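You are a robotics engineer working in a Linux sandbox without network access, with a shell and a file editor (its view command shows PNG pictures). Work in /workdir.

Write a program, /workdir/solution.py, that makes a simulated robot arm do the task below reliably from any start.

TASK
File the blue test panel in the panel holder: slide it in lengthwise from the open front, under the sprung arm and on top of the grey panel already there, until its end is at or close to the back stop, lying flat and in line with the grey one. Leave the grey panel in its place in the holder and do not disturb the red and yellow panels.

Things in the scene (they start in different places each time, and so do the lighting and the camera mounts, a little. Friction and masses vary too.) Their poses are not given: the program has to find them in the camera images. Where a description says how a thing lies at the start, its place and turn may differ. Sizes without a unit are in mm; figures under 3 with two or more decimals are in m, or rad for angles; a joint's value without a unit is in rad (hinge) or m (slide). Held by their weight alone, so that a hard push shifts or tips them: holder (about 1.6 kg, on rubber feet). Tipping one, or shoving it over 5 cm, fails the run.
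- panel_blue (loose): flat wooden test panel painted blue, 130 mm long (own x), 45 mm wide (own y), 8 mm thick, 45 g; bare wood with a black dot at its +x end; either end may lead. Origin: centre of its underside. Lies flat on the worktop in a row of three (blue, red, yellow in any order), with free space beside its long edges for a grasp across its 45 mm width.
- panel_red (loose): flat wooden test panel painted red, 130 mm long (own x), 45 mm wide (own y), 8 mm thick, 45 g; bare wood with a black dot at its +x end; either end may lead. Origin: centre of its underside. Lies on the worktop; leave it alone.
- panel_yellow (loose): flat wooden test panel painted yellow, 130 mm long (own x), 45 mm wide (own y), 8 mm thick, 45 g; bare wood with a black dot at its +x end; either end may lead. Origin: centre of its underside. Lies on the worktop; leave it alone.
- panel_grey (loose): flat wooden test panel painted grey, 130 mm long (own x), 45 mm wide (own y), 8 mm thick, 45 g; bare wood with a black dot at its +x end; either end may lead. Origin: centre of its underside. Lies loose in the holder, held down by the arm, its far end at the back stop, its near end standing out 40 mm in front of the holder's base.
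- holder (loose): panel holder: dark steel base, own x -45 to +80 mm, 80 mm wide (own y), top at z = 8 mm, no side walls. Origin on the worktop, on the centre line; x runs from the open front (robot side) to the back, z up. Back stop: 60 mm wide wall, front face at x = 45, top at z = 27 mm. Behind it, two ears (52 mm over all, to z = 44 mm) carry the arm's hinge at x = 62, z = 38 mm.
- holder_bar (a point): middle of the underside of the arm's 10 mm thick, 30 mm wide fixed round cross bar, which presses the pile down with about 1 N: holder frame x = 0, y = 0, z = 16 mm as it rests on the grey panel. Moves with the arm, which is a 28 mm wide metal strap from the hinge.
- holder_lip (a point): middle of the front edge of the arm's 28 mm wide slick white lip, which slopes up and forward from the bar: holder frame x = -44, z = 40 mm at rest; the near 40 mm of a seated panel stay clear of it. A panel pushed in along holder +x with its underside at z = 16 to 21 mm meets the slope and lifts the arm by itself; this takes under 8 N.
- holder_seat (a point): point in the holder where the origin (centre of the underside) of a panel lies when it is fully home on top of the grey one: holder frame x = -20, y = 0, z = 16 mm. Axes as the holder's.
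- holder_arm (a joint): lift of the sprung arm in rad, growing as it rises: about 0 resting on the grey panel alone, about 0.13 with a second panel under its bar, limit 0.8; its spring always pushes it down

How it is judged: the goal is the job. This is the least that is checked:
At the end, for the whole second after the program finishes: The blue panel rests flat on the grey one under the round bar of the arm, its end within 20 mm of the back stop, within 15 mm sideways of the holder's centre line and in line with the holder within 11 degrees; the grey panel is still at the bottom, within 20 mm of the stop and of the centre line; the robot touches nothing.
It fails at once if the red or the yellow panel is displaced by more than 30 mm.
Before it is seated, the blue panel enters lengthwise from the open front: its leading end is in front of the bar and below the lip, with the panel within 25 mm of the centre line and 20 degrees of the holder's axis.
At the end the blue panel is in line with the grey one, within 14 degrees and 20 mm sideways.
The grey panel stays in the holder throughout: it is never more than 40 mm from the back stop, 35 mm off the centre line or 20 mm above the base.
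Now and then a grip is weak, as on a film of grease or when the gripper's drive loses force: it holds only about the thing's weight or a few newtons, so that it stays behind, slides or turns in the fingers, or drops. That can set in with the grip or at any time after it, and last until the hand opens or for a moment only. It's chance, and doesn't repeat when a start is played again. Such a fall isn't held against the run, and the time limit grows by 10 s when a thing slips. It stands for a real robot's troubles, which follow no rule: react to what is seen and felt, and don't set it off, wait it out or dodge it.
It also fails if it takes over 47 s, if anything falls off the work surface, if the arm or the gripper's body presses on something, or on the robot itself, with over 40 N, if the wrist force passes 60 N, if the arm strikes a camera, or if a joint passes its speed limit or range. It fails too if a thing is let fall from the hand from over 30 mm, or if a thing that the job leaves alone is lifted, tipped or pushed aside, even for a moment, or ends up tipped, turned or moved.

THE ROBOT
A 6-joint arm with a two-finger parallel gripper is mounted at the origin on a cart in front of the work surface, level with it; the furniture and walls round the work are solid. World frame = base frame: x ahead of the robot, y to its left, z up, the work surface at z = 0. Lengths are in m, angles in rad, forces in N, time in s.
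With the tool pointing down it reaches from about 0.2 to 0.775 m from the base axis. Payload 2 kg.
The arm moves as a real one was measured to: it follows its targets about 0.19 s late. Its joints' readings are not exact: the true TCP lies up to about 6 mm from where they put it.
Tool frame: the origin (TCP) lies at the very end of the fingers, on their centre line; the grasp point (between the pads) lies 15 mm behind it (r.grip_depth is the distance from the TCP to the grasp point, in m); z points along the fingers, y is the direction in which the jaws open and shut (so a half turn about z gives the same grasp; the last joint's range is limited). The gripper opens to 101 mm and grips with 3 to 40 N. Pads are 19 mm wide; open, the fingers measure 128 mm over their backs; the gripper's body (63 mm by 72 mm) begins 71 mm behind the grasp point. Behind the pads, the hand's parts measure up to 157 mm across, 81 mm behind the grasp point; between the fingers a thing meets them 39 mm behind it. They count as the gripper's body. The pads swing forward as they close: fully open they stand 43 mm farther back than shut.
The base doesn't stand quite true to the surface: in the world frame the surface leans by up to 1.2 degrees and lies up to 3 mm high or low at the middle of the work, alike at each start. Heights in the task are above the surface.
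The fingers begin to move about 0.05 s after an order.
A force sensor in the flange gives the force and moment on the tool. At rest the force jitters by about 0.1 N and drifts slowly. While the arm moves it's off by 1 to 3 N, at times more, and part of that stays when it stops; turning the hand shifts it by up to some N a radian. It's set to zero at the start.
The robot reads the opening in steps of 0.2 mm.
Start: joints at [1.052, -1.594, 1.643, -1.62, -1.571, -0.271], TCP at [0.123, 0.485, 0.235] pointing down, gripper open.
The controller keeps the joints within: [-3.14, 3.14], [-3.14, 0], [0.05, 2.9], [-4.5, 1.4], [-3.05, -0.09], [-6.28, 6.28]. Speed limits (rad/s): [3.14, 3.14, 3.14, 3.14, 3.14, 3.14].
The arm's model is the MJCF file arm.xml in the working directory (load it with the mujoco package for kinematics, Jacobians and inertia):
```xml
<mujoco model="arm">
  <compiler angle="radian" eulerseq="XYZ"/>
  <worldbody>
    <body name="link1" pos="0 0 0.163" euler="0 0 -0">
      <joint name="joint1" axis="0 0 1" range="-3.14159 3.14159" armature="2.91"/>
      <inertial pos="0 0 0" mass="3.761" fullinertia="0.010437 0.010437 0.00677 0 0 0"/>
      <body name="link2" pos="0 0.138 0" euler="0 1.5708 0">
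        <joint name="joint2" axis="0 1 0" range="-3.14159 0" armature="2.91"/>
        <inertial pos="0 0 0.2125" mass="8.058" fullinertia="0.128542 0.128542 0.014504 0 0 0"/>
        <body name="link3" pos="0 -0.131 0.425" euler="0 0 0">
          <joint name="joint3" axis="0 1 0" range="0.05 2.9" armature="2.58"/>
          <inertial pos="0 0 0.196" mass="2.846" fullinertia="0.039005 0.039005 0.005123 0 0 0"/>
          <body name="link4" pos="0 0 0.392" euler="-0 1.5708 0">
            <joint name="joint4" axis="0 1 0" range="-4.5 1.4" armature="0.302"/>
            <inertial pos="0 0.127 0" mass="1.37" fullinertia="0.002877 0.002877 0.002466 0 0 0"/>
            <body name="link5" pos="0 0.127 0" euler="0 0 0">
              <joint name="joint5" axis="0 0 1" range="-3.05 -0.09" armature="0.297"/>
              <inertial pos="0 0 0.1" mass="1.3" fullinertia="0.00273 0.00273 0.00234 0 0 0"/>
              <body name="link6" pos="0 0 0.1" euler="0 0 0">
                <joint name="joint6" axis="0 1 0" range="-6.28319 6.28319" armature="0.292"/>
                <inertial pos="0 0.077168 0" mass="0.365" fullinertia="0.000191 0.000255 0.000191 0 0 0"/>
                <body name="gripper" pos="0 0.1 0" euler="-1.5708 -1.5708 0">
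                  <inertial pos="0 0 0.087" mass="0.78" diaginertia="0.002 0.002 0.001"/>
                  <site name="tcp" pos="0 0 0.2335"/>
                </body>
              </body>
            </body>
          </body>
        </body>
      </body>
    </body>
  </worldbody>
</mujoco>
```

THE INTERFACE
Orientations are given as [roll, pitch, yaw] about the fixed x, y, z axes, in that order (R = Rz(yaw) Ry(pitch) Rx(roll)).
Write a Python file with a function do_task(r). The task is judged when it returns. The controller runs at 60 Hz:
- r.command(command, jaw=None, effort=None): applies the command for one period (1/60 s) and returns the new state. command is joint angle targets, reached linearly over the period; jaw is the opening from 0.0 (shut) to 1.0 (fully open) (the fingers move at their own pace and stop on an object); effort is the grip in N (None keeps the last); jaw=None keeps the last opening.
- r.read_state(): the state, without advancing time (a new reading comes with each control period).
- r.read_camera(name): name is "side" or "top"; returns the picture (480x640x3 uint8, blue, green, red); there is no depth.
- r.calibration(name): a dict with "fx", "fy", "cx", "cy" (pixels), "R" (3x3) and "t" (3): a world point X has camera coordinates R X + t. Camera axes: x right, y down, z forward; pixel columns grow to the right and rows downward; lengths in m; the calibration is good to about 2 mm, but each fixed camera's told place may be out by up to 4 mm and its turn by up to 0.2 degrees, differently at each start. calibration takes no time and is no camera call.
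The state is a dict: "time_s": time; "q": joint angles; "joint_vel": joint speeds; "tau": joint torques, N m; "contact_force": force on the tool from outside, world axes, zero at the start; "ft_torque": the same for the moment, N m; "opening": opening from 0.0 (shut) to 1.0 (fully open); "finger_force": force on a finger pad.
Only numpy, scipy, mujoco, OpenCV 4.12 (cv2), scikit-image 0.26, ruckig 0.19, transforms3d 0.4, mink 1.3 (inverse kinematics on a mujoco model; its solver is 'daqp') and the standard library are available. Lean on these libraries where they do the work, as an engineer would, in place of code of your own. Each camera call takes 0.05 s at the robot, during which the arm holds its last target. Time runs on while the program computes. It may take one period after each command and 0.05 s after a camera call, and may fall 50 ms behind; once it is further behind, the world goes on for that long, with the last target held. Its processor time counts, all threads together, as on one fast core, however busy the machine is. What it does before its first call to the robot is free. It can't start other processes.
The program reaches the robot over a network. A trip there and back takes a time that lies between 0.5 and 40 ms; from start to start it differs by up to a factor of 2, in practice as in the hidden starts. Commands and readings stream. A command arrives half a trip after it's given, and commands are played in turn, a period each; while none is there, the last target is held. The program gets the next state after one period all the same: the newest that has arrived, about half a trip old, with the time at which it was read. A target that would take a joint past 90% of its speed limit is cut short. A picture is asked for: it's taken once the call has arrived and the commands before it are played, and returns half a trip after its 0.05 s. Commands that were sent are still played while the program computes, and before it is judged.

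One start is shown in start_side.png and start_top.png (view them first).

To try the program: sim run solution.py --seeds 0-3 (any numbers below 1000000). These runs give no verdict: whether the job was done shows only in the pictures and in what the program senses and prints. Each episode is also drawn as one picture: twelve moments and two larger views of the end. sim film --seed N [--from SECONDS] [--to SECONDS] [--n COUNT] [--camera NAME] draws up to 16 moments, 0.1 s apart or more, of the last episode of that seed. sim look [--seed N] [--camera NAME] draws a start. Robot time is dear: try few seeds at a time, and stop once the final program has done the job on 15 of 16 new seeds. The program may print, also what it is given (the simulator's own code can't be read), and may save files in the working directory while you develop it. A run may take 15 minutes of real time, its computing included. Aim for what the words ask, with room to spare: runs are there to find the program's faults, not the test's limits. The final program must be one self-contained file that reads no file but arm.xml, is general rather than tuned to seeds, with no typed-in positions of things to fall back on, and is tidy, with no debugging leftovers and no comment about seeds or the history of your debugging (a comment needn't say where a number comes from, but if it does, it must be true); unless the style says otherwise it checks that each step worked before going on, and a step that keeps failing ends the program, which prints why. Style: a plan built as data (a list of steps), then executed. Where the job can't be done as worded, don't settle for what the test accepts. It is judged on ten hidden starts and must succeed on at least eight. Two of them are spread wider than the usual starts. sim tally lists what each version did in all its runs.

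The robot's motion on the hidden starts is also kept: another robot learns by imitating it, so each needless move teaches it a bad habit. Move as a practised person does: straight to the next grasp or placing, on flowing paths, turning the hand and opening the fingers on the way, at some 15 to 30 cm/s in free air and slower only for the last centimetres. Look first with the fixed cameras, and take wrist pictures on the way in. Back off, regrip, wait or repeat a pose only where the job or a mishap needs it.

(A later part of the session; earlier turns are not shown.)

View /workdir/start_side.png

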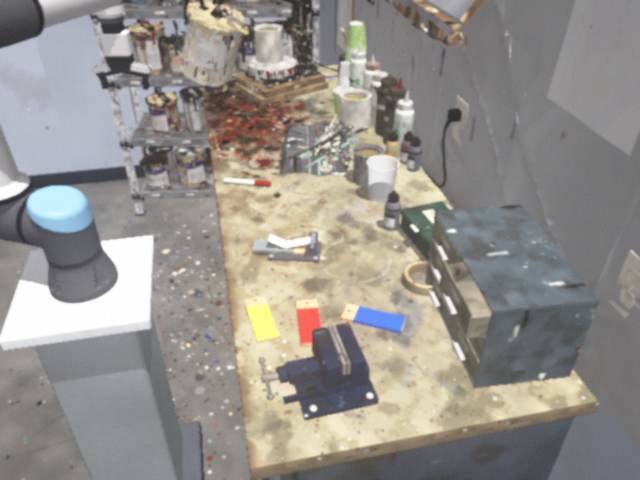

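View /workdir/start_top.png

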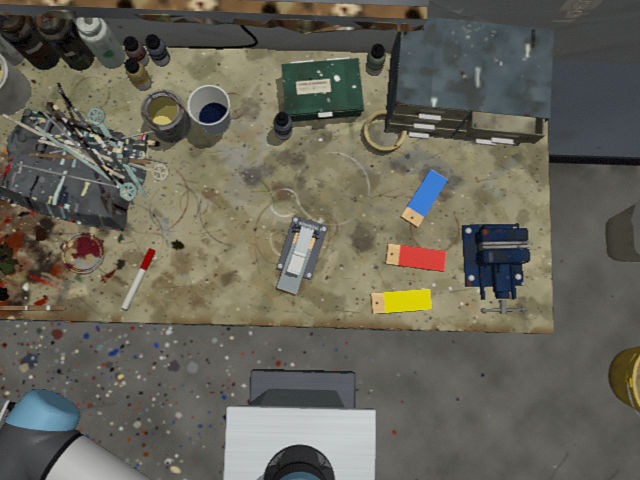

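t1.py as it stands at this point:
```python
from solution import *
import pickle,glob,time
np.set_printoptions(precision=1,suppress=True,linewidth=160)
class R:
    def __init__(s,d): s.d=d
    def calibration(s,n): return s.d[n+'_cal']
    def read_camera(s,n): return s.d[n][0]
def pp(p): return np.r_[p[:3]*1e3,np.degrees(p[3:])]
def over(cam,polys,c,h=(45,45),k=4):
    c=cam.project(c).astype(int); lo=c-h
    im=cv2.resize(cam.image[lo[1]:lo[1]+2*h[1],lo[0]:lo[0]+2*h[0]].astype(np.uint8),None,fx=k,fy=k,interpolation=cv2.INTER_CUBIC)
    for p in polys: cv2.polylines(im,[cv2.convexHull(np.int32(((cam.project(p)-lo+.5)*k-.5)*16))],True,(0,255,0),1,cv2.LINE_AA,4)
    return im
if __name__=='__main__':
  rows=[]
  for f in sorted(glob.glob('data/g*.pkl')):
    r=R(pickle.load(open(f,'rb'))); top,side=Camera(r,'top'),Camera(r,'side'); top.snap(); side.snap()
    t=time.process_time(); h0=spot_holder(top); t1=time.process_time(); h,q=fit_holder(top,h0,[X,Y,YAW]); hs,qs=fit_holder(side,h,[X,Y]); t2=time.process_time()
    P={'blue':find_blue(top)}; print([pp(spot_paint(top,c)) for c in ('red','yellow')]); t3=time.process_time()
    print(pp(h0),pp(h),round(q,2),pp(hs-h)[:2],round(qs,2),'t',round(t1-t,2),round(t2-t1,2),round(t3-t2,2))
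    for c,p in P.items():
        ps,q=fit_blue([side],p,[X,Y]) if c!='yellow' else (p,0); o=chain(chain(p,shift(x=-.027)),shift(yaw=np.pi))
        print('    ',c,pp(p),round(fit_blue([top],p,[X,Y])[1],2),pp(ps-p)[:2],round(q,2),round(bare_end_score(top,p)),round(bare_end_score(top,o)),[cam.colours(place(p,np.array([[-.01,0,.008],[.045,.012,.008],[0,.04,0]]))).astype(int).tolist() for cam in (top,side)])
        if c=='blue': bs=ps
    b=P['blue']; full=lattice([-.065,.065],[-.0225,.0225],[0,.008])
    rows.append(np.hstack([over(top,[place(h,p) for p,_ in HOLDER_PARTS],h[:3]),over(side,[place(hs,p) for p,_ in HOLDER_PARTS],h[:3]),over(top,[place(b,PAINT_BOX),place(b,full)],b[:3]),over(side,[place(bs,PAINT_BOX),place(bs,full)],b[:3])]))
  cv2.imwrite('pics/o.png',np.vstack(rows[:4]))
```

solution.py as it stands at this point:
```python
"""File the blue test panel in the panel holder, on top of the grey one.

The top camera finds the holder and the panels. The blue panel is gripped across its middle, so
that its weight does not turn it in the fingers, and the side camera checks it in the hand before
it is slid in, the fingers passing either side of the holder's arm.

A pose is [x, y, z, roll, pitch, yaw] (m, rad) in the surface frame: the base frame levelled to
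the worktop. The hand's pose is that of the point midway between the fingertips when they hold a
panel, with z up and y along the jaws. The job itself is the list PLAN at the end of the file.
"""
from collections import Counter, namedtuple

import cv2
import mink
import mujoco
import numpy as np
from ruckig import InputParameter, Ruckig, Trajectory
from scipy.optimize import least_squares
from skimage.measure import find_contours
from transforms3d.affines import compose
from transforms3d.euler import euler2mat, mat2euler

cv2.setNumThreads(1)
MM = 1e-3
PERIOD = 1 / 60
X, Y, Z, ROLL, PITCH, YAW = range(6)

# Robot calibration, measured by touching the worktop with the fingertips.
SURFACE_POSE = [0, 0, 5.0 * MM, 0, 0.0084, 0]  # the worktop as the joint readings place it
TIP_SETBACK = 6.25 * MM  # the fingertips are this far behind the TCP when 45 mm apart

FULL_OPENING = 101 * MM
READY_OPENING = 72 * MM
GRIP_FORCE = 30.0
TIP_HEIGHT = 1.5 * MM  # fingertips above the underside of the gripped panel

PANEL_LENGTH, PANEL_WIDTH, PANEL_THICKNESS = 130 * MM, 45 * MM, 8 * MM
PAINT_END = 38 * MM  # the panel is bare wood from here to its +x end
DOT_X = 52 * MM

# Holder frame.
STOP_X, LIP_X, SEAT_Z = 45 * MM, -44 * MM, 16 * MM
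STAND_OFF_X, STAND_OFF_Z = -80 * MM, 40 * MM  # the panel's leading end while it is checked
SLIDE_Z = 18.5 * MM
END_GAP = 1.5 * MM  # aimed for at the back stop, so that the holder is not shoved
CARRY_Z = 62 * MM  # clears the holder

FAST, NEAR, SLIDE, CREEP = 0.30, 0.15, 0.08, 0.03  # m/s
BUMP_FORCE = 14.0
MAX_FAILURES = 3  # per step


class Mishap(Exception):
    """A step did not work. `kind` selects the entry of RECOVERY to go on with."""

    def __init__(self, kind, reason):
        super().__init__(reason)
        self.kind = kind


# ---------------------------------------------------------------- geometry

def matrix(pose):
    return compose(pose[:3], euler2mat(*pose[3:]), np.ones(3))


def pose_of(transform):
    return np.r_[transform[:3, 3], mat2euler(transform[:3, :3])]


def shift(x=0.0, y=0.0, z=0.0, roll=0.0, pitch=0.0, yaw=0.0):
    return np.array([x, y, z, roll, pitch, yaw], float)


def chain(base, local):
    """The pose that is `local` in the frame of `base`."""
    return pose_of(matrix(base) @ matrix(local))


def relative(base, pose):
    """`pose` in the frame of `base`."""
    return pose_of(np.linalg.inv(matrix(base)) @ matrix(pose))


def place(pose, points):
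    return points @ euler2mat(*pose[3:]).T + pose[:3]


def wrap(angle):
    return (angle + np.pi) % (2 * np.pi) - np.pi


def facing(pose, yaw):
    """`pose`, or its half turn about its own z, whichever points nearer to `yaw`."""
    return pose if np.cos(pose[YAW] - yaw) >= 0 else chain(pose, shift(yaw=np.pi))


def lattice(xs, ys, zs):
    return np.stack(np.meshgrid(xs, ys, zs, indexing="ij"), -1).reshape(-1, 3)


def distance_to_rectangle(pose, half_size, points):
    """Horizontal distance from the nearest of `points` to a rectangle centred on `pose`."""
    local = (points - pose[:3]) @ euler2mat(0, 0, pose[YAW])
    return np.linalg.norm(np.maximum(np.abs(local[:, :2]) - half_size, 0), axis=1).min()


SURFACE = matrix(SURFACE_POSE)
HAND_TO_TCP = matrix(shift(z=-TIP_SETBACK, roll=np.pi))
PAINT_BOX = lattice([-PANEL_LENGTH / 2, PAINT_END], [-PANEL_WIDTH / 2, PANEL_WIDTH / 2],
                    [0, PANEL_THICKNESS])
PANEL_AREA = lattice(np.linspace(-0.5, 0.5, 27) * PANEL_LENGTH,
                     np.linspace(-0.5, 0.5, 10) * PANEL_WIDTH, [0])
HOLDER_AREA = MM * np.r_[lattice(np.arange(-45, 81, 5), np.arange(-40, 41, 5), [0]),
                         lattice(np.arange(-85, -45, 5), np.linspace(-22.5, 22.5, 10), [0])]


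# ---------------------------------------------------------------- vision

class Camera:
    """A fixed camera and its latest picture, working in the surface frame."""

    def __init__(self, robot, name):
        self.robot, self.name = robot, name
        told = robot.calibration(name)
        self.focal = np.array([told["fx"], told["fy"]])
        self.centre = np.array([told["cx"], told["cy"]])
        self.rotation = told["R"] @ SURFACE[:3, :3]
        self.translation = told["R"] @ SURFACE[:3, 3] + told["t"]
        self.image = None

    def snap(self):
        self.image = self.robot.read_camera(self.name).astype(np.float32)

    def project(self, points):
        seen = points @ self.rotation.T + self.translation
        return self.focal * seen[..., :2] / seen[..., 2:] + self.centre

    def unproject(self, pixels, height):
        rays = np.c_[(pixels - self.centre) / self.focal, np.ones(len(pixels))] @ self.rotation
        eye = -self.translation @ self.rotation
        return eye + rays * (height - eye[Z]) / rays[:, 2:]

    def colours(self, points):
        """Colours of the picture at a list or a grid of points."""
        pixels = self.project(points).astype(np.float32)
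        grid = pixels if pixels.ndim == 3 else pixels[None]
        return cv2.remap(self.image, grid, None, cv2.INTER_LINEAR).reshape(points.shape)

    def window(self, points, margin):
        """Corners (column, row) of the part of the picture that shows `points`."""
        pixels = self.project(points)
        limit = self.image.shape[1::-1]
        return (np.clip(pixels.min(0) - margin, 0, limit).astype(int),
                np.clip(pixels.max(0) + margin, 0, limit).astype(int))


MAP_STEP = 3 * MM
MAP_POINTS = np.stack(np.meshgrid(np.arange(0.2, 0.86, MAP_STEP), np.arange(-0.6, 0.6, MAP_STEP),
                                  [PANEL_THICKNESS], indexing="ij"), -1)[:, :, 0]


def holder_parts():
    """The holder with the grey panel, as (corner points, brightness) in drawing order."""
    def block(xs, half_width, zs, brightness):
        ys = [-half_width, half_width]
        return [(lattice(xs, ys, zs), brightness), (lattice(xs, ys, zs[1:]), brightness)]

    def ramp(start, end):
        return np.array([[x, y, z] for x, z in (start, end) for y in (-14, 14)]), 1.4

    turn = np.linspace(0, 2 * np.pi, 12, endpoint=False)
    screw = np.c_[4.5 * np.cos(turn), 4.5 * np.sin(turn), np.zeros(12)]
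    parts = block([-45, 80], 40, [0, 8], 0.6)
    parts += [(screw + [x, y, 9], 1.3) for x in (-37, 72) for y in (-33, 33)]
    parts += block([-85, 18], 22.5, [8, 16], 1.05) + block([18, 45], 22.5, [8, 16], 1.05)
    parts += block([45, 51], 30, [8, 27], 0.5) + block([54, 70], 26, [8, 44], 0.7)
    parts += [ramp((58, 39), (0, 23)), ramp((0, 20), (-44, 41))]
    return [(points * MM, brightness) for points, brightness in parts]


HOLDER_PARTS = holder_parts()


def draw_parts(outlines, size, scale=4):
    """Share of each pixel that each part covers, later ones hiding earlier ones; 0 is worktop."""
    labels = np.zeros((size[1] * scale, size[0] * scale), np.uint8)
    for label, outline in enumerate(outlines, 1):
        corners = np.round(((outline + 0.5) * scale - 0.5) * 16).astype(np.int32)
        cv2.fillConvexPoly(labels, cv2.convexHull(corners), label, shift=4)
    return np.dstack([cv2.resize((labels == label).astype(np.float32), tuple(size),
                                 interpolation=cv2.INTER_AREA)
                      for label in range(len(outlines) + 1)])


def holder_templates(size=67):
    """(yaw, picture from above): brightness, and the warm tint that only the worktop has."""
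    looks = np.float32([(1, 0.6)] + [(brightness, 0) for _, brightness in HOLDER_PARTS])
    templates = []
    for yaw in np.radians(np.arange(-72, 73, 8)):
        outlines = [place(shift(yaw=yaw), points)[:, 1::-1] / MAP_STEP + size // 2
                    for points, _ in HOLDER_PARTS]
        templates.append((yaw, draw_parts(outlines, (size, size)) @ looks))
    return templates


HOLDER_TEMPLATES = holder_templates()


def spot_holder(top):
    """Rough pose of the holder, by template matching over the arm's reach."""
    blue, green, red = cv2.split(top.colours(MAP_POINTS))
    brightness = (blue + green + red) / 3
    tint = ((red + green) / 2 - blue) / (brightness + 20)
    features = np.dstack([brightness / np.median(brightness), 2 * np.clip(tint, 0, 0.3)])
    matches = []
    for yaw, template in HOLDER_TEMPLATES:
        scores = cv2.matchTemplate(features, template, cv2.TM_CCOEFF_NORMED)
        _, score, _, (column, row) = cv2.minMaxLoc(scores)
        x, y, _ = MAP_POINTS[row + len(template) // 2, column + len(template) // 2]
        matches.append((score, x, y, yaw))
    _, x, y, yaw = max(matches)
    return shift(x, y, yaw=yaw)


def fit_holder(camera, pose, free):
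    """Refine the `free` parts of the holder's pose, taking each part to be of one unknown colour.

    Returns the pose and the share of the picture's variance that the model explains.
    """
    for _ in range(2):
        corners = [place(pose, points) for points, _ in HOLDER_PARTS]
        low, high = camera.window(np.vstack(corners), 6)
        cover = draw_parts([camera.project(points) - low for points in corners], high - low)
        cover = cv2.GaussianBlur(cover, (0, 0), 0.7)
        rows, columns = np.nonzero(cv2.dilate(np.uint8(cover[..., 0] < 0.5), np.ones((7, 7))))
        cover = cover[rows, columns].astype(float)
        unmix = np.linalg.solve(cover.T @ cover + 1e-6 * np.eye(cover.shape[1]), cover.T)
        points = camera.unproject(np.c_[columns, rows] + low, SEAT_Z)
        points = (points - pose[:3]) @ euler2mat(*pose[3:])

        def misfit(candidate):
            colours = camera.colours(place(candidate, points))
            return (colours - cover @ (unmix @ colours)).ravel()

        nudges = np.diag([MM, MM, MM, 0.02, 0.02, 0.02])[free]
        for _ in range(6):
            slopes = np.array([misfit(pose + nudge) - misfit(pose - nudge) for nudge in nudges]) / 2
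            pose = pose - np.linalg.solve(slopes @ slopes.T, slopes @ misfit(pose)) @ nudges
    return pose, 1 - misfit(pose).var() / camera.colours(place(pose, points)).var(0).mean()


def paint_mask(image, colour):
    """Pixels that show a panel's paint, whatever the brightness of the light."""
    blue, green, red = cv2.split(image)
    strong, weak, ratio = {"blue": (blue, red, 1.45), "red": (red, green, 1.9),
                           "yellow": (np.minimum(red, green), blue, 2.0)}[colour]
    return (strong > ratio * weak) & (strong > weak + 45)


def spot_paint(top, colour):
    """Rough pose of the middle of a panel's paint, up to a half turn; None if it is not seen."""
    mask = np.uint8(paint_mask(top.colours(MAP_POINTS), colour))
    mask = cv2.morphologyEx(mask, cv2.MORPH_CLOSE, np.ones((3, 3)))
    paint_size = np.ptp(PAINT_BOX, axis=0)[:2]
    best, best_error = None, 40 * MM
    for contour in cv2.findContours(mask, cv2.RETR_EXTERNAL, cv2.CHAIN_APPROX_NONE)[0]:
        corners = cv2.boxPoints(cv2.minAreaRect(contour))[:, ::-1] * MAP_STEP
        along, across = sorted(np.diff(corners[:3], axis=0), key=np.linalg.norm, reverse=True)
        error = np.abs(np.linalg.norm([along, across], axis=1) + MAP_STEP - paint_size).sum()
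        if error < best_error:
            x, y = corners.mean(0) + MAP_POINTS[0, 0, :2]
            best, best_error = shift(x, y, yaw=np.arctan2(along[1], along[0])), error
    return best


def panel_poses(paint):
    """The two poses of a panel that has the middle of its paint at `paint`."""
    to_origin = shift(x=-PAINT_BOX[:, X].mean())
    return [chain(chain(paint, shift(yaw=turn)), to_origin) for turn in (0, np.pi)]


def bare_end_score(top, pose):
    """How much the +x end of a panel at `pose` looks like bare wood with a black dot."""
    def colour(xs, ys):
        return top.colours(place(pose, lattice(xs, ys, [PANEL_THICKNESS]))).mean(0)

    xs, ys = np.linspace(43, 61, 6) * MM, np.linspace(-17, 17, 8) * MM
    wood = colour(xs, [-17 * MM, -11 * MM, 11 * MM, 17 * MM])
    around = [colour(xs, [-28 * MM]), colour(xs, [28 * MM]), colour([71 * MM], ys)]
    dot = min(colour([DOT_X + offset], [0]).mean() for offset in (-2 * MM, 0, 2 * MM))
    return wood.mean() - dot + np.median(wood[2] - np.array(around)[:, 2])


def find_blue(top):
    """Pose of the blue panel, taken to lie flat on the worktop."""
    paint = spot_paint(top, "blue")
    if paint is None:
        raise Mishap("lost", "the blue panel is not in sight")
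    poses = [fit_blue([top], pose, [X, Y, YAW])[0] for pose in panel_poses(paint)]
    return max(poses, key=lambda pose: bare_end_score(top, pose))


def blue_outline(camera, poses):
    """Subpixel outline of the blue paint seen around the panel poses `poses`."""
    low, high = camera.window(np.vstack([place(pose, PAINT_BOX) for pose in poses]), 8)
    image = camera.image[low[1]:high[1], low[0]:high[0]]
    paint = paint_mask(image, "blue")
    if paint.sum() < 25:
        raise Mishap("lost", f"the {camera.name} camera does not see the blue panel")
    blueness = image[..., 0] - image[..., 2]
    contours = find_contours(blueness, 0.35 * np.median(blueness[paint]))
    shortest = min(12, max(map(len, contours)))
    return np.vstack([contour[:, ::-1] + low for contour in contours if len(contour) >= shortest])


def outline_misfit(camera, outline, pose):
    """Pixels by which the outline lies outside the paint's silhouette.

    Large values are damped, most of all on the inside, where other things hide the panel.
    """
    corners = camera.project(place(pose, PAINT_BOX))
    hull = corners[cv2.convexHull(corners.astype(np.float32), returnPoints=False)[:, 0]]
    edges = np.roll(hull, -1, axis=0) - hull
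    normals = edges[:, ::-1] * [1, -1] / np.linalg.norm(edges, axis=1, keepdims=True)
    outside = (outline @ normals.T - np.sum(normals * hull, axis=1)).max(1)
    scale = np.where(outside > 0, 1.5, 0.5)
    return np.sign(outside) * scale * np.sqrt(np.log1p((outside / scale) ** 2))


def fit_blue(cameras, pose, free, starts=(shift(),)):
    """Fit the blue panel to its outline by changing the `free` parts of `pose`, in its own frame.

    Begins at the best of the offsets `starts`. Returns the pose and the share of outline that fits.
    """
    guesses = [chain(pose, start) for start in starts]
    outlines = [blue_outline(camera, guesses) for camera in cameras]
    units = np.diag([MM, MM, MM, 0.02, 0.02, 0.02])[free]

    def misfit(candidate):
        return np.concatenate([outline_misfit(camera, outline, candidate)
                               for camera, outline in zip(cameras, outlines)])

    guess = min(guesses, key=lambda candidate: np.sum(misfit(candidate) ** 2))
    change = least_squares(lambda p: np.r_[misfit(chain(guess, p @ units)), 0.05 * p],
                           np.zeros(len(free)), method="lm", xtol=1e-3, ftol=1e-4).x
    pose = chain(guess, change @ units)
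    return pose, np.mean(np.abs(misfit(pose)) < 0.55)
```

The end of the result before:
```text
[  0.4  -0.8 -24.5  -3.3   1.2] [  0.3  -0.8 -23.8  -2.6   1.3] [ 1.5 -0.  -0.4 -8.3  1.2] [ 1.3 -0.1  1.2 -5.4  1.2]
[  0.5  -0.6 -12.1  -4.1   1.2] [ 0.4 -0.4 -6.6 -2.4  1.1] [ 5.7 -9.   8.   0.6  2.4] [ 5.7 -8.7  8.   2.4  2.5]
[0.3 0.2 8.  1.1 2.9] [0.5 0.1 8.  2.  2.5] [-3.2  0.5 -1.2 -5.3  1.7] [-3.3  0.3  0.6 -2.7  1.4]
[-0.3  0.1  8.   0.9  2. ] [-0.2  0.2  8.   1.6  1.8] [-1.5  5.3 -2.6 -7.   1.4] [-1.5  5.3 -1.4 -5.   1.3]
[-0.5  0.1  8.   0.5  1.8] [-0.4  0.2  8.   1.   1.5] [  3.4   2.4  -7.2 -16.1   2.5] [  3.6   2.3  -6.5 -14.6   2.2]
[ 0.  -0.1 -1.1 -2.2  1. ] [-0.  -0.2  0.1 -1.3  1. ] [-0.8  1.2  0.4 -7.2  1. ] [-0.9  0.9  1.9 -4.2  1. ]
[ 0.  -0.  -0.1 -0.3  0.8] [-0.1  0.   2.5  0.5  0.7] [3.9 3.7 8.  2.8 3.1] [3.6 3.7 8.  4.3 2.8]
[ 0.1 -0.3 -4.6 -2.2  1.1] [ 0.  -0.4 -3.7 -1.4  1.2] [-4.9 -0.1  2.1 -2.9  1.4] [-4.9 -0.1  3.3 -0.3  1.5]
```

```bash
cd /workdir; python - <<'E'
s=open('solution.py').read()
a=s.index('def outline_misfit')
s=s[:a]+'''def outline_misfit(camera, outline, pose, erosion=0.0):
    """Pixels by which the outline lies outside the paint's silhouette, less blur's `erosion`.

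    Large values are damped, most of all on the inside, where other things hide the panel.
    """
    eye_side = (camera.eye - pose[:3]) @ euler2mat(*pose[3:])[:, Y]
    visible = (PAINT_BOX[:, Z] > 0) | (PAINT_BOX[:, Y] * eye_side > 0)
    corners = camera.project(place(pose, PAINT_BOX[visible]))
    hull = corners[cv2.convexHull(corners.astype(np.float32), returnPoints=False)[:, 0]]
    edges = np.roll(hull, -1, axis=0) - hull
    normals = edges[:, ::-1] * [1, -1] / np.linalg.norm(edges, axis=1, keepdims=True)
    outside = (outline @ normals.T - np.sum(normals * hull, axis=1)).max(1) + erosion
    scale = np.where(outside > 0, 1.5, 0.5)
    return np.sign(outside) * scale * np.sqrt(np.log1p((outside / scale) ** 2))


def fit_blue(cameras, pose, free, starts=(shift(),)):
    """Fit the blue panel to its outline by changing the `free` parts of `pose`, in its own frame.

    Begins at the best of the offsets `starts`. Returns the pose and the share of outline that fits.
    """
    guesses = [chain(pose, start) for start in starts]
    outlines = [blue_outline(camera, guesses) for camera in cameras]
    units = np.diag([MM, MM, MM, 0.02, 0.02, 0.02])[free]

    def misfit(candidate):
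        return np.concatenate([outline_misfit(camera, outline, candidate, camera.erosion)
                               for camera, outline in zip(cameras, outlines)])

    guess = min(guesses, key=lambda candidate: np.sum(misfit(candidate) ** 2))
    change = least_squares(lambda p: np.r_[misfit(chain(guess, p @ units)), 0.05 * p],
                           np.zeros(len(free)), method="lm", xtol=1e-3, ftol=1e-4).x
    pose = chain(guess, change @ units)
    return pose, np.mean(np.abs(misfit(pose)) < 0.55)


# ---------------------------------------------------------------- motion

# One straight stretch of a move. It begins `overlap` seconds before the one before it ends, which
# rounds the corner between them.
Leg = namedtuple("Leg", "goal speed overlap", defaults=[0.0])


def progress(change, speed):
    """Jerk-limited share of a leg that is done after each control period."""
    length = max(np.linalg.norm(change[:3]), 0.2 * np.abs(change[3:]).max(), 0.1 * MM)
    limits = InputParameter(1)
    limits.current_position, limits.target_position = [0.0], [length]
    limits.max_velocity, limits.max_acceleration, limits.max_jerk = [speed], [0.8], [4.0]
    trajectory = Trajectory(1)
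    Ruckig(1).calculate(limits, trajectory)
    times = np.arange(PERIOD, trajectory.duration, PERIOD)
    return np.array([trajectory.at_time(t)[0][0] / length for t in times] + [1.0])


def blend(start, legs):
    """Hand poses, one per control period, along overlapping legs."""
    pieces, begin, end = [], 0, 0
    previous = start
    for leg in legs:
        change = leg.goal - previous
        change[YAW] = wrap(change[YAW])
        shares = progress(change, leg.speed)
        begin = max(begin, end - round(leg.overlap / PERIOD), end - len(shares))
        end = begin + len(shares)
        pieces.append((begin, shares, change))
        previous = leg.goal
    ticks = np.arange(end)
    return start + sum(np.outer(np.interp(ticks - first, np.arange(len(shares)), shares, left=0),
                                change) for first, shares, change in pieces)


class Arm:
    """Moves the hand in the surface frame, watching the wrist force and the grip."""

    def __init__(self, robot, model):
        self.robot = robot
        self.commanded, self.measured = mink.Configuration(model), mink.Configuration(model)
        self.task = mink.FrameTask("tcp", "site", position_cost=1.0, orientation_cost=1.0)
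        self.state = robot.read_state()
        self.commanded.update(self.state["q"])
        self.target = self.pose()
        self.jaw = FULL_OPENING
        self.holding = False
        self.force_zero = np.array(self.state["contact_force"])

    def pose(self):
        self.measured.update(self.state["q"])
        tcp = self.measured.get_transform_frame_to_world("tcp", "site").as_matrix()
        return pose_of(np.linalg.inv(SURFACE) @ tcp @ np.linalg.inv(HAND_TO_TCP))

    def opening(self):
        return self.state["opening"] * FULL_OPENING

    def send(self, target):
        self.target = target
        self.task.set_target(mink.SE3.from_matrix(SURFACE @ matrix(target) @ HAND_TO_TCP))
        for _ in range(2):
            step = mink.solve_ik(self.commanded, [self.task], 1.0, "daqp", damping=1e-6)
            self.commanded.integrate_inplace(step, 1.0)
        self.state = self.robot.command(self.commanded.q, self.jaw / FULL_OPENING, GRIP_FORCE)

    def tick(self, target):
        """One control period; stops the arm if it bumps into something or loses the panel."""
        self.send(target)
        force = self.state["contact_force"] - self.force_zero
        self.force_zero += 0.02 * force  # the sensor's zero wanders as the hand moves and turns
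        if np.linalg.norm(force) > BUMP_FORCE:
            self.give_way(force)
            raise Mishap("bumped", f"felt a force of {np.round(force)} N")
        if self.holding and self.opening() < PANEL_WIDTH - 4 * MM:
            self.holding, self.jaw = False, READY_OPENING
            self.brake()
            raise Mishap("lost", "the panel slipped out of the fingers")

    def give_way(self, force):
        """Yield a little to `force`, from where the hand really is."""
        away = self.pose() + shift(*(2 * MM * force / np.linalg.norm(force)))
        for _ in range(18):
            self.send(away)
        self.force_zero = np.array(self.state["contact_force"])

    def brake(self):
        for _ in range(12):
            self.send(self.target)

    def move(self, *legs):
        for pose in blend(self.target, legs):
            self.tick(pose)

    def wait_for(self, condition, seconds):
        for _ in range(round(seconds / PERIOD)):
            if condition():
                return True
            self.tick(self.target)
        return condition()

    def settle(self, tolerance):
        """Let the arm catch up with its target."""
        self.wait_for(lambda: np.linalg.norm((self.pose() - self.target)[:3]) < tolerance, 0.6)

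    def close(self):
        self.jaw = 0.0
        self.wait_for(lambda: self.opening() < PANEL_WIDTH + 2 * MM, 1.0)
        self.wait_for(lambda: False, 0.1)
        self.holding = abs(self.opening() - PANEL_WIDTH) < 3 * MM
        if not self.holding:
            raise Mishap("lost", f"the fingers closed to {self.opening() / MM:.0f} mm")

    def open(self):
        self.holding, self.jaw = False, READY_OPENING
        self.wait_for(lambda: self.opening() > PANEL_WIDTH + 6 * MM, 1.0)


# ---------------------------------------------------------------- steps

class Job:
    """The robot, and what is known of the scene."""

    def __init__(self, robot, model):
        self.arm = Arm(robot, model)
        self.top, self.side = Camera(robot, "top"), Camera(robot, "side")
        self.holder = None
        self.obstacles = None  # points that the fingers keep away from
        self.panel = None  # where the blue panel was last seen lying
        self.picked_at = None  # the hand's pose when it gripped
        self.in_hand = None  # the panel's pose in the hand's frame

    def hand_for(self, tip_x, z):
        """Hand pose that holds the panel level on the holder's axis, its leading end at `tip_x`."""
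        centre = chain(self.holder, shift(x=tip_x - PANEL_LENGTH / 2, z=z))
        level = shift(*self.in_hand[:3], yaw=self.in_hand[YAW])
        return pose_of(matrix(facing(centre, self.arm.target[YAW] + level[YAW]))
                       @ np.linalg.inv(matrix(level)))

    def in_holder(self, panel):
        """The panel in the holder's frame, with x that of its leading end."""
        return facing(relative(self.holder, panel), 0) + shift(x=PANEL_LENGTH / 2)


def raised(pose, z):
    return shift(pose[X], pose[Y], max(z, pose[Z]), yaw=pose[YAW])


def survey(job):
    """Find the holder and the panels."""
    job.top.snap()
    job.side.snap()
    job.holder, explained = fit_holder(job.top, spot_holder(job.top), [X, Y, YAW])
    if explained < 0.6:
        raise Mishap("unseen", "the holder is not in sight")
    from_side, _ = fit_holder(job.side, job.holder, [X, Y])
    job.side.displace((job.holder - from_side)[:3])
    others = [spot_paint(job.top, colour) for colour in ("red", "yellow")]
    job.obstacles = np.vstack([place(job.holder, HOLDER_AREA)] +
                              [place(pose, PANEL_AREA) for paint in others if paint is not None
                               for pose in panel_poses(paint)])
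    job.panel = find_blue(job.top)


def choose_grip(job):
    """Hand pose across the panel, as near its middle as leaves the fingers room."""
    fingers = np.array([10 * MM, PANEL_WIDTH / 2 + 22 * MM])

    def cost(x):
        room = distance_to_rectangle(chain(job.panel, shift(x=x)), fingers, job.obstacles)
        return abs(x) + 10 * max(8 * MM - room, 0)

    x = min(np.arange(-40, 41, 5) * MM, key=cost)
    return facing(chain(job.panel, shift(x=x, z=TIP_HEIGHT)), job.arm.target[YAW])


def pick(job):
    """Reach for the panel and grip it."""
    arm, grip = job.arm, choose_grip(job)
    arm.jaw = READY_OPENING
    arm.move(Leg(raised(grip, CARRY_Z), FAST), Leg(grip, NEAR, 0.45))
    arm.settle(2 * MM)
    arm.close()
    job.picked_at, job.in_hand = grip, relative(grip, job.panel)


def carry(job):
    """Lift the panel and bring it in front of the holder."""
    arm, stand_off = job.arm, job.hand_for(STAND_OFF_X, STAND_OFF_Z)
    arm.move(Leg(raised(arm.target, CARRY_Z), FAST), Leg(raised(stand_off, CARRY_Z), FAST, 0.5),
             Leg(stand_off, NEAR, 0.5))


def held_panel(job, free, starts):
    """Pose of the panel in the hand, as the side camera shows it, and how well it fits."""
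    job.side.snap()
    job.arm.state = job.arm.robot.read_state()
    hand = job.arm.pose()
    panel, fit = fit_blue([job.side], chain(hand, job.in_hand), free, starts)
    return relative(hand, panel), fit


def check_grip(job):
    """See how the panel sits in the fingers."""
    job.arm.settle(3 * MM)
    starts = [shift(x=x, pitch=pitch) for x in np.arange(-24, 25, 8) * MM for pitch in (-0.2, 0, 0.2)]
    seen, fit = held_panel(job, [X, Y, PITCH], starts)
    print("grip", (seen - job.in_hand)[:3] / MM, np.degrees(seen[PITCH]), fit)
    if fit < 0.4 or abs(seen[PITCH]) > np.radians(4):
        raise Mishap("askew", f"the panel has turned by {np.degrees(seen[PITCH]):.0f} degrees")
    job.in_hand[X] = seen[X]
    job.in_hand[Y] += 0.0 * np.clip(seen[Y] - job.in_hand[Y], -6 * MM, 6 * MM)


def slide_in(job):
    """Slide the panel under the lip and the bar, up to the back stop."""
    arm = job.arm
    tip_x = job.in_holder(chain(arm.target, job.in_hand))[X]
    arm.move(Leg(job.hand_for(max(tip_x, LIP_X - 15 * MM), SLIDE_Z), NEAR),
             Leg(job.hand_for(max(tip_x, STOP_X - 10 * MM), SLIDE_Z), SLIDE, 0.3),
             Leg(job.hand_for(STOP_X - END_GAP, SEAT_Z + 0.5 * MM), CREEP, 0.25))
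    arm.settle(1 * MM)


def check_depth(job):
    """See that the panel went in with the hand."""
    starts = [shift(x=x) for x in np.arange(-68, 69, 4) * MM]
    job.in_hand, fit = held_panel(job, [X, Y], starts)
    job.panel = chain(job.arm.pose(), job.in_hand)
    gap = STOP_X - job.in_holder(job.panel)[X]
    print("depth", job.in_holder(job.panel)[:3] / MM, fit)
    if gap > 6 * MM:
        raise Mishap("short", f"the panel is {gap / MM:.0f} mm short of the stop")


def let_go(job):
    """Open the fingers and lift them clear."""
    job.arm.open()
    job.arm.move(Leg(raised(job.arm.target, 100 * MM), FAST))


def inspect(job):
    """See that the panel lies in its seat."""
    job.side.snap()
    seat = facing(chain(job.holder, shift(x=STOP_X - PANEL_LENGTH / 2, z=SEAT_Z)), job.panel[YAW])
    panel, fit = fit_blue([job.side], seat, [X, Y, YAW], [shift(x=x) for x in np.arange(-40, 41, 4) * MM])
    found = job.in_holder(panel)
    print("final", found[:3] / MM, np.degrees(found[YAW]), fit)


PLAN = [survey, pick, carry, check_grip, slide_in, check_depth, let_go, inspect]
MODEL = mujoco.MjModel.from_xml_path("arm.xml")


def do_task(r):
    job = Job(r, MODEL)
    for step in PLAN:
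        step(job)
'''
s=s.replace('''    def __init__(self, robot, name):
        self.robot, self.name = robot, name
''','''    def __init__(self, robot, name, erosion=0.0):
        self.robot, self.name = robot, name
        self.erosion = erosion  # pixels by which its blur eats into the blue paint
''').replace('''        self.translation = told["R"] @ SURFACE[:3, 3] + told["t"]
        self.image = None
''','''        self.eye = -(told["R"] @ SURFACE[:3, 3] + told["t"]) @ self.rotation
        self.image = None

    def displace(self, offset):
        self.eye = self.eye + offset
''').replace("seen = points @ self.rotation.T + self.translation","seen = (points - self.eye) @ self.rotation.T").replace('''        eye = -self.translation @ self.rotation
        return eye + rays * (height - eye[Z])''','''        return self.eye + rays * (height - self.eye[Z])''').replace('Camera(robot, "side")','Camera(robot, "side", erosion=0.6)')
s=s.replace("def outline_misfit(camera, outline, pose, erosion=0.0)","def outline_misfit(camera, outline, pose)").replace(", less blur's `erosion`","").replace(".max(1) + erosion",".max(1) + camera.erosion").replace("candidate, camera.erosion)","candidate)")
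open('solution.py','w').write(s)
E
cat > devtail.py <<'E'

import pickle, time, sys
np.set_printoptions(precision=1, suppress=True, linewidth=160)
class Spy:
    def __init__(s,r): s.r=r; s.log=[]; s.pics=[]; s.tag=''; s.hook=None
    def calibration(s,n): return s.r.calibration(n)
    def read_state(s): return s.r.read_state()
    def read_camera(s,n):
        im=s.r.read_camera(n); s.pics.append((s.tag,n,im,s.r.read_state())); return im
    def command(s,q,j=None,e=None):
        if s.hook: j,e=s.hook(s,j,e)
        st=s.r.command(q,j,e); s.log.append((s.tag,np.array(q),st)); return st
def evaluate(job,spy):
    arm=job.arm; spy.tag='eval'; spy.hook=None
    arm.move(Leg(shift(.26,arm.target[Y],.15,yaw=arm.target[YAW]),.4)); arm.settle(.004); job.top.snap()
    seat=facing(chain(job.holder,shift(x=-.02,z=SEAT_Z)),job.panel[YAW])
    p,fit=fit_blue([job.top],seat,[X,Y,YAW],[shift(x=x) for x in np.arange(-20,21,4)*MM]); f=job.in_holder(p)
    print('TOP  ',f[:2]/MM,round(np.degrees(f[YAW]),1),round(fit,2),'holder',job.holder[:2]/MM,round(np.degrees(job.holder[YAW])))
def do_task(r):
    spy=Spy(r); job=Job(spy,MODEL)
    try:
        for step in PLAN:
            spy.tag=step.__name__; step(job); print('  ',step.__name__,spy.read_state()['time_s'])
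        evaluate(job,spy)
    finally:
        name='/workdir/data/r_%d.pkl'%(job.holder[X]*1e4); print(name)
        pickle.dump(dict(log=spy.log,pics=spy.pics,holder=job.holder,panel=job.panel,picked=job.picked_at,in_hand=job.in_hand,eye=job.side.eye,top_cal=r.calibration('top'),side_cal=r.calibration('side')),open(name,'wb'))
E
sed -i "s/Camera(r,'side')/Camera(r,'side',.6)/" t1.py; python t1.py | cut -c1-100 | grep -v array; cat solution.py devtail.py > dev.py; sim run dev.py --seeds 0
```

```text
[617.  30.   0.   0.   0.   0.] [616.2  29.1   0.    0.    0.    2.9] 0.87 [ 1.2 -4.6] 0.78 t 0.17 0
     blue [ 463.3 -130.5    0.     0.    -0.    -1.9] 1.0 [ 1.3 -0.2] 1.0 182 4 [[[200, 134, 79], [1
[497. 186.   0.   0.   0.  16.] [497.5 184.5   0.    0.    0.   15.3] 0.86 [  4.1 -13.5] 0.79 t 0.33
     blue [ 484.4 -205.7    0.     0.    -0.  -113.1] 1.0 [ 5.4 -7.6] 0.91 163 11 [[[188, 114, 47], 
[584.  60.   0.   0.   0. -16.] [581.8  59.8   0.    0.    0.  -16.9] 0.87 [-4.9 -3.5] 0.79 t 0.33 0
     blue [ 620.5 -281.3    0.     0.    -0.   153.4] 0.92 [-3.7  0. ] 0.98 166 -7 [[[183, 102, 36],
[605. 114.   0.   0.   0. -16.] [602.7 112.8   0.    0.    0.  -14.2] 0.81 [-3.1  1.4] 0.76 t 0.34 0
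     blue [460.2 -89.8   0.    0.   -0.  156.4] 1.0 [-1.2  3.4] 0.98 189 -9 [[[191, 110, 48], [122, 
[578. 219.   0.   0.   0. -16.] [576.4 219.2   0.    0.    0.  -14.5] 0.88 [ 1.9 -5.8] 0.83 t 0.35 0
     blue [557.4 -66.1   0.    0.   -0.  130.2] 1.0 [ 3.5 -3.1] 0.97 157 -2 [[[205, 129, 55], [135, 
[566. 111.   0.   0.   0.  -8.] [563.3 111.1   0.    0.    0.   -7.6] 0.88 [-0.4  0.6] 0.81 t 0.34 0
     blue [ 397.3 -225.2    0.     0.    -0.    13.2] 1.0 [-1.2  1.3] 1.0 114 63 [[[205, 128, 64], [
[605. 105.   0.   0.   0.  -8.] [601.9 103.1   0.    0.    0.   -4.2] 0.87 [2.7 1.1] 0.82 t 0.36 0.1
     blue [ 479.9 -178.7    0.     0.    -0.  -128. ] 1.0 [3.2 6. ] 0.93 124 -25 [[[186, 116, 71], [
[503.  93.   0.   0.   0.  -8.] [501.9  93.7   0.    0.    0.   -9.7] 0.9 [-6.3 -4.1] 0.79 t 0.34 0.
     blue [ 431.  -200.6    0.     0.    -0.    -4.6] 1.0 [-4.7  1.1] 1.0 154 6 [[[191, 109, 44], [1
seed 0: stopped at 5.12 s: the program stopped with an error, or used up its computing time (5.12 s, 0.22 s of it while the program computed)
  peaks (forces smoothed over 0.04 s; joint_speed as a share of its limit): {'wrist_N': 5.93, 'joint_speed': 0.4}
  printed:
    Traceback (most recent call last):
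      File "/workdir/dev.py", line 636, in do_task
        spy.tag=step.__name__; step(job); print('  ',step.__name__,spy.read_state()['time_s'])
                               ~~~~^^^^^
      File "/workdir/dev.py", line 538, in pick
        arm.close()
        ~~~~~~~~~^^
      File "/workdir/dev.py", line 464, in close
        self.wait_for(lambda: False, 0.1)
        ~~~~~~~~~~~~~^^^^^^^^^^^^^^^^^^^^
      File "/workdir/dev.py", line 454, in wait_for
        self.tick(self.target)
        ~~~~~~~~~^^^^^^^^^^^^^
      File "/workdir/dev.py", line 429, in tick
        raise Mishap("bumped", f"felt a force of {np.round(force)} N")
    program.Mishap: felt a force of [-6.  3. 19.] N
       survey 0.3417
    /workdir/data/r_5818.pkl
seed 0 drawn, picture: /workdir/pics/film_12_0.png
1 run
```

```bash
cd /workdir; cat > lg.py <<'E'
import sys,pickle
from t1 import *
d=pickle.load(open(sys.argv[1],'rb')); t0,t1,st=float(sys.argv[2]),float(sys.argv[3]),int(sys.argv[4])
c=mink.Configuration(MODEL)
def fk(q):
    c.update(q); return pose_of(np.linalg.inv(SURFACE)@c.get_transform_frame_to_world('tcp','site').as_matrix()@np.linalg.inv(HAND_TO_TCP))
for tag,q,s in d['log'][::st]:
    if t0<=s['time_s']<=t1:
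        a,b=fk(q),fk(s['q']); F=s['contact_force']
        if len(sys.argv)>5: a,b=relative(d['holder'],a),relative(d['holder'],b); F=F@euler2mat(*d['holder'][3:])
        print(tag,'%.2f'%s['time_s'],pp(a)[[0,1,2,5]],pp(b),F,(s['ft_torque']*100).round(),'%.1f %.1f'%(s['opening']*101,s['finger_force']))
E
python lg.py data/r_5818.pkl 4.0 5.2 1; sim film --seed 0 --from 4 --to 5.1 --n 6
```

```text
pick 4.01 [ 620.5 -281.3   26.1  153.4] [ 615.2 -272.9   52.6    0.     0.   152.5] [-8.1 -4.1  0.3] [-25.  22.  -3.] 72.1 0.0
pick 4.03 [ 620.5 -281.3   23.6  153.4] [ 616.  -274.1   50.6    0.     0.   152.6] [-8.4 -4.   0.5] [-24.  23.  -3.] 72.1 0.0
pick 4.04 [ 620.5 -281.3   21.2  153.4] [ 616.6 -275.2   48.4    0.     0.   152.7] [-8.4 -4.6  0.8] [-24.  24.  -3.] 72.1 0.0
pick 4.06 [ 620.5 -281.3   18.9  153.4] [ 617.2 -276.1   46.3    0.     0.   152.8] [-8.3 -4.6  1.2] [-23.  24.  -3.] 72.1 0.0
pick 4.08 [ 620.5 -281.3   16.6  153.4] [ 617.7 -276.9   44.1    0.     0.   152.9] [-8.1 -5.   0.9] [-23.  24.  -3.] 72.1 0.0
pick 4.09 [ 620.5 -281.3   14.5  153.4] [ 618.1 -277.5   41.8    0.     0.   153. ] [-8.3 -4.5  0.5] [-21.  25.  -4.] 72.1 0.0
pick 4.11 [ 620.5 -281.3   12.5  153.4] [ 618.5 -278.1   39.5    0.     0.   153. ] [-8.  -4.8  0.8] [-22.  25.  -3.] 72.1 0.0
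pick 4.12 [ 620.5 -281.3   10.7  153.4] [ 618.8 -278.6   37.2    0.     0.   153.1] [-8.3 -5.5  0.2] [-22.  25.  -2.] 72.1 0.0
pick 4.14 [ 620.5 -281.3    9.   153.4] [ 619.  -279.    34.8    0.    -0.   153.1] [-8.7 -4.9  0. ] [-18.  27.  -3.] 72.1 0.0
pick 4.16 [ 620.5 -281.3    7.4  153.4] [ 619.3 -279.4   32.5   -0.    -0.   153.2] [-8.4 -5.5  0. ] [-19.  26.  -3.] 72.1 0.0
pick 4.17 [ 620.5 -281.3    6.1  153.4] [ 619.5 -279.7   30.2   -0.    -0.   153.2] [-8.5 -5.   0.3] [-20.  26.  -2.] 72.1 0.0
pick 4.19 [ 620.5 -281.3    5.   153.4] [ 619.6 -280.    27.9   -0.    -0.   153.2] [-8.3 -5.   0.2] [-19.  26.  -3.] 72.1 0.0
pick 4.21 [ 620.5 -281.3    4.1  153.4] [ 619.8 -280.2   25.7   -0.    -0.   153.2] [-7.8 -4.5  0.1] [-18.  25.  -3.] 72.1 0.0
pick 4.22 [ 620.5 -281.3    3.4  153.4] [ 619.9 -280.4   23.5   -0.    -0.   153.3] [-8.  -5.2  0.4] [-19.  26.  -2.] 72.1 0.0
pick 4.24 [ 620.5 -281.3    2.8  153.4] [ 620.  -280.5   21.4   -0.    -0.   153.3] [-8.4 -4.9  0.5] [-19.  27.  -3.] 72.1 0.0
pick 4.26 [ 620.5 -281.3    2.3  153.4] [ 620.  -280.6   19.4   -0.    -0.   153.3] [-8.  -5.1 -0. ] [-19.  26.  -3.] 72.1 0.0
pick 4.28 [ 620.5 -281.3    2.   153.4] [ 620.1 -280.7   17.5   -0.    -0.   153.3] [-8.5 -4.3  0.1] [-17.  28.  -3.] 72.1 0.0
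pick 4.29 [ 620.5 -281.3    1.8  153.4] [ 620.2 -280.8   15.7   -0.    -0.   153.3] [-8.8 -4.3 -0.3] [-17.  28.  -3.] 72.1 0.0
pick 4.31 [ 620.5 -281.3    1.6  153.4] [ 620.2 -280.9   14.    -0.    -0.   153.3] [-8.5 -4.4 -0.8] [-17.  28.  -3.] 72.1 0.0
pick 4.33 [ 620.5 -281.3    1.5  153.4] [ 620.2 -280.9   12.5   -0.    -0.   153.3] [-9.4 -4.3 -0.5] [-16.  30.  -4.] 72.1 0.0
pick 4.34 [ 620.5 -281.3    1.5  153.4] [ 620.2 -281.    11.    -0.    -0.   153.3] [-9.1 -4.7 -0.9] [-17.  29.  -3.] 72.1 0.0
pick 4.36 [ 620.5 -281.3    1.5  153.4] [ 620.2 -281.     9.7   -0.    -0.   153.4] [-8.7 -4.5 -0.9] [-18.  29.  -2.] 72.1 0.0
pick 4.38 [ 620.5 -281.3    1.5  153.4] [ 620.2 -281.     8.5   -0.    -0.   153.4] [-8.9 -4.  -0.1] [-17.  29.  -3.] 72.1 0.0
pick 4.39 [ 620.5 -281.3    1.5  153.4] [ 620.3 -281.     7.5   -0.    -0.   153.4] [-8.9 -4.1 -0.4] [-17.  29.  -3.] 72.1 0.0
pick 4.41 [ 620.5 -281.3    1.5  153.4] [ 620.3 -281.1    6.6   -0.    -0.   153.4] [-8.9 -3.9 -0.3] [-17.  28.  -3.] 72.1 0.0
pick 4.42 [ 620.5 -281.3    1.5  153.4] [ 620.3 -281.1    5.9   -0.    -0.   153.4] [-8.7 -4.1 -0.1] [-16.  28.  -2.] 72.1 0.0
pick 4.44 [ 620.5 -281.3    1.5  153.4] [ 620.3 -281.1    5.2   -0.    -0.   153.4] [-8.3 -4.6 -0.1] [-17.  28.  -2.] 72.1 0.0
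pick 4.46 [ 620.5 -281.3    1.5  153.4] [ 620.3 -281.1    4.6   -0.    -0.   153.4] [-8.2 -4.4  0. ] [-18.  28.  -2.] 72.1 0.0
pick 4.47 [ 620.5 -281.3    1.5  153.4] [ 620.3 -281.1    4.1   -0.    -0.   153.4] [-8.3 -4.  -0. ] [-17.  28.  -3.] 72.1 0.0
pick 4.49 [ 620.5 -281.3    1.5  153.4] [ 620.3 -281.1    3.7   -0.    -0.   153.4] [-8.5 -4.2  0.1] [-17.  28.  -3.] 72.1 0.0
pick 4.51 [ 620.5 -281.3    1.5  153.4] [ 620.4 -281.2    3.4   -0.    -0.   153.4] [-8.5 -4.6  0.2] [-18.  29.  -3.] 72.1 0.0
pick 4.53 [ 620.5 -281.3    1.5  153.4] [ 620.4 -281.2    3.    -0.    -0.   153.4] [-8.6 -4.3  0.5] [-18.  28.  -2.] 72.1 0.0
pick 4.54 [ 620.5 -281.3    1.5  153.4] [ 620.4 -281.2    2.8   -0.    -0.   153.4] [-8.6 -4.3  0.4] [-17.  28.  -3.] 72.1 0.0
pick 4.56 [ 620.5 -281.3    1.5  153.4] [ 620.4 -281.2    2.6   -0.    -0.   153.4] [-8.4 -4.1  0.1] [-17.  28.  -3.] 72.1 0.0
pick 4.58 [ 620.5 -281.3    1.5  153.4] [ 620.4 -281.2    2.4   -0.    -0.   153.4] [-8.6 -4.3  0.1] [-17.  28.  -2.] 72.1 0.0
pick 4.59 [ 620.5 -281.3    1.5  153.4] [ 620.4 -281.2    2.3   -0.    -0.   153.4] [-8.4 -4.4 -0. ] [-18.  27.  -3.] 70.9 0.0
pick 4.61 [ 620.5 -281.3    1.5  153.4] [ 620.4 -281.2    2.2   -0.    -0.   153.4] [-8.9 -4.3  0.1] [-17.  28.  -3.] 69.0 0.0
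pick 4.62 [ 620.5 -281.3    1.5  153.4] [ 620.4 -281.2    2.1   -0.    -0.   153.4] [-8.8 -4.6 -0. ] [-18.  28.  -3.] 67.1 0.0
pick 4.64 [ 620.5 -281.3    1.5  153.4] [ 620.5 -281.3    2.     0.    -0.   153.4] [-8.7 -4.6  0. ] [-17.  28.  -3.] 64.9 0.0
pick 4.66 [ 620.5 -281.3    1.5  153.4] [ 620.4 -281.3    1.9   -0.    -0.   153.4] [-8.8 -4.5  0.1] [-18.  28.  -4.] 62.7 0.0
pick 4.67 [ 620.5 -281.3    1.5  153.4] [ 620.4 -281.2    1.8   -0.    -0.   153.4] [-8.9 -4.3 -0.2] [-17.  28.  -3.] 60.6 0.0
pick 4.69 [ 620.5 -281.3    1.5  153.4] [ 620.5 -281.2    1.8   -0.    -0.   153.4] [-8.9 -4.4  0.1] [-17.  28.  -3.] 58.4 0.0
pick 4.71 [ 620.5 -281.3    1.5  153.4] [ 620.4 -281.3    1.7    0.    -0.   153.4] [-8.8 -4.4  0.2] [-18.  28.  -3.] 56.3 0.0
pick 4.72 [ 620.5 -281.3    1.5  153.4] [ 620.4 -281.3    1.7    0.    -0.   153.4] [-8.9 -5.   0.1] [-31.  34.  -3.] 54.4 0.0
pick 4.74 [ 620.5 -281.3    1.5  153.4] [ 620.4 -281.2    1.7    0.    -0.   153.4] [-8.8 -4.1  0.4] [-16.  28.  -3.] 52.2 0.1
pick 4.76 [ 620.5 -281.3    1.5  153.4] [ 620.5 -281.3    1.6    0.    -0.   153.4] [-8.7 -4.4 -0. ] [-17.  27.  -3.] 50.1 0.0
pick 4.78 [ 620.5 -281.3    1.5  153.4] [ 620.5 -281.2    1.6    0.    -0.   153.4] [-8.8 -4.4  0.2] [-14.  26.  -3.] 47.9 0.0
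pick 4.79 [ 620.5 -281.3    1.5  153.4] [ 620.4 -281.3    1.6    0.    -0.   153.4] [-8.8 -4.3  0.2] [-14.  27.  -3.] 45.7 0.1
pick 4.81 [ 620.5 -281.3    1.5  153.4] [ 620.5 -281.3    1.6    0.     0.   153.4] [-14.3  -1.2  19.5] [100. 213.  -4.] 44.3 20.1
pick 4.83 [ 619.9 -281.     3.5  153.4] [ 620.6 -281.4    2.     0.     0.   153.4] [-7.4 -4.9  2.1] [-28.   4.  -3.] 43.8 29.6
pick 4.84 [ 619.9 -281.     3.5  153.4] [ 620.7 -281.4    2.     0.     0.1  153.4] [-9.2 -3.7  4.3] [ 1. 56. -3.] 43.8 29.8
pick 4.86 [ 619.9 -281.     3.5  153.4] [ 620.7 -281.4    2.     0.     0.   153.4] [-9.2 -4.1  4.4] [-8. 48. -2.] 43.8 29.8
pick 4.88 [ 619.9 -281.     3.5  153.4] [ 620.7 -281.4    2.     0.     0.   153.4] [-8.6 -4.3  3.8] [-13.  33.  -3.] 43.8 29.8
pick 4.89 [ 619.9 -281.     3.5  153.4] [ 620.7 -281.4    2.1    0.     0.1  153.4] [-7.9 -4.6  1.1] [-26.  13.  -3.] 43.8 29.5
pick 4.91 [ 619.9 -281.     3.5  153.4] [ 620.5 -281.3    2.     0.     0.   153.4] [-8.2 -4.5 -0.4] [-18.  26.  -3.] 43.8 29.4
pick 4.92 [ 619.9 -281.     3.5  153.4] [ 620.4 -281.3    2.1    0.     0.   153.4] [-8.6 -4.2 -0.6] [-15.  28.  -3.] 43.8 29.4
pick 4.94 [ 619.9 -281.     3.5  153.4] [ 620.3 -281.2    2.2    0.     0.   153.4] [-8.6 -4.1 -0.5] [-15.  29.  -3.] 43.8 29.4
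pick 4.96 [ 619.9 -281.     3.5  153.4] [ 620.2 -281.2    2.3    0.    -0.   153.4] [-8.8 -4.2 -0.6] [-16.  29.  -3.] 43.8 29.4
pick 4.97 [ 619.9 -281.     3.5  153.4] [ 620.2 -281.1    2.4   -0.    -0.   153.4] [-8.8 -4.5 -0.8] [-16.  30.  -3.] 43.8 29.4
pick 4.99 [ 619.9 -281.     3.5  153.4] [ 620.1 -281.1    2.5   -0.    -0.   153.4] [-8.5 -4.5 -0.4] [-16.  29.  -3.] 43.8 29.4
pick 5.01 [ 619.9 -281.     3.5  153.4] [ 620.1 -281.1    2.6    0.    -0.   153.4] [-8.8 -4.4 -0.6] [-15.  31.  -4.] 44.1 21.5
pick 5.03 [ 619.9 -281.     3.5  153.4] [ 620.  -281.1    2.8    0.    -0.   153.4] [-8.8 -4.3 -0.5] [-17.  29.  -3.] 44.5 13.1
pick 5.04 [ 619.9 -281.     3.5  153.4] [ 620.  -281.1    2.9    0.    -0.   153.4] [-8.7 -4.7 -0.3] [-17.  28.  -3.] 44.8 7.9
pick 5.06 [ 619.9 -281.     3.5  153.4] [ 620.  -281.1    3.     0.    -0.   153.4] [-8.5 -4.5 -0.6] [-17.  28.  -2.] 44.8 7.6
pick 5.08 [ 619.9 -281.     3.5  153.4] [ 620.  -281.1    3.     0.    -0.   153.4] [-8.5 -4.7 -0.5] [-17.  29.  -3.] 44.8 6.6
pick 5.09 [ 619.9 -281.     3.5  153.4] [ 620.  -281.1    3.1    0.    -0.   153.4] [-8.6 -4.4 -0.5] [-17.  29.  -3.] 44.8 6.3
pick 5.11 [ 619.9 -281.     3.5  153.4] [ 620.  -281.1    3.2    0.     0.   153.4] [-8.9 -4.6 -0.3] [-17.  29.  -3.] 44.8 6.1
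picture: /workdir/pics/part_0_0.png
```

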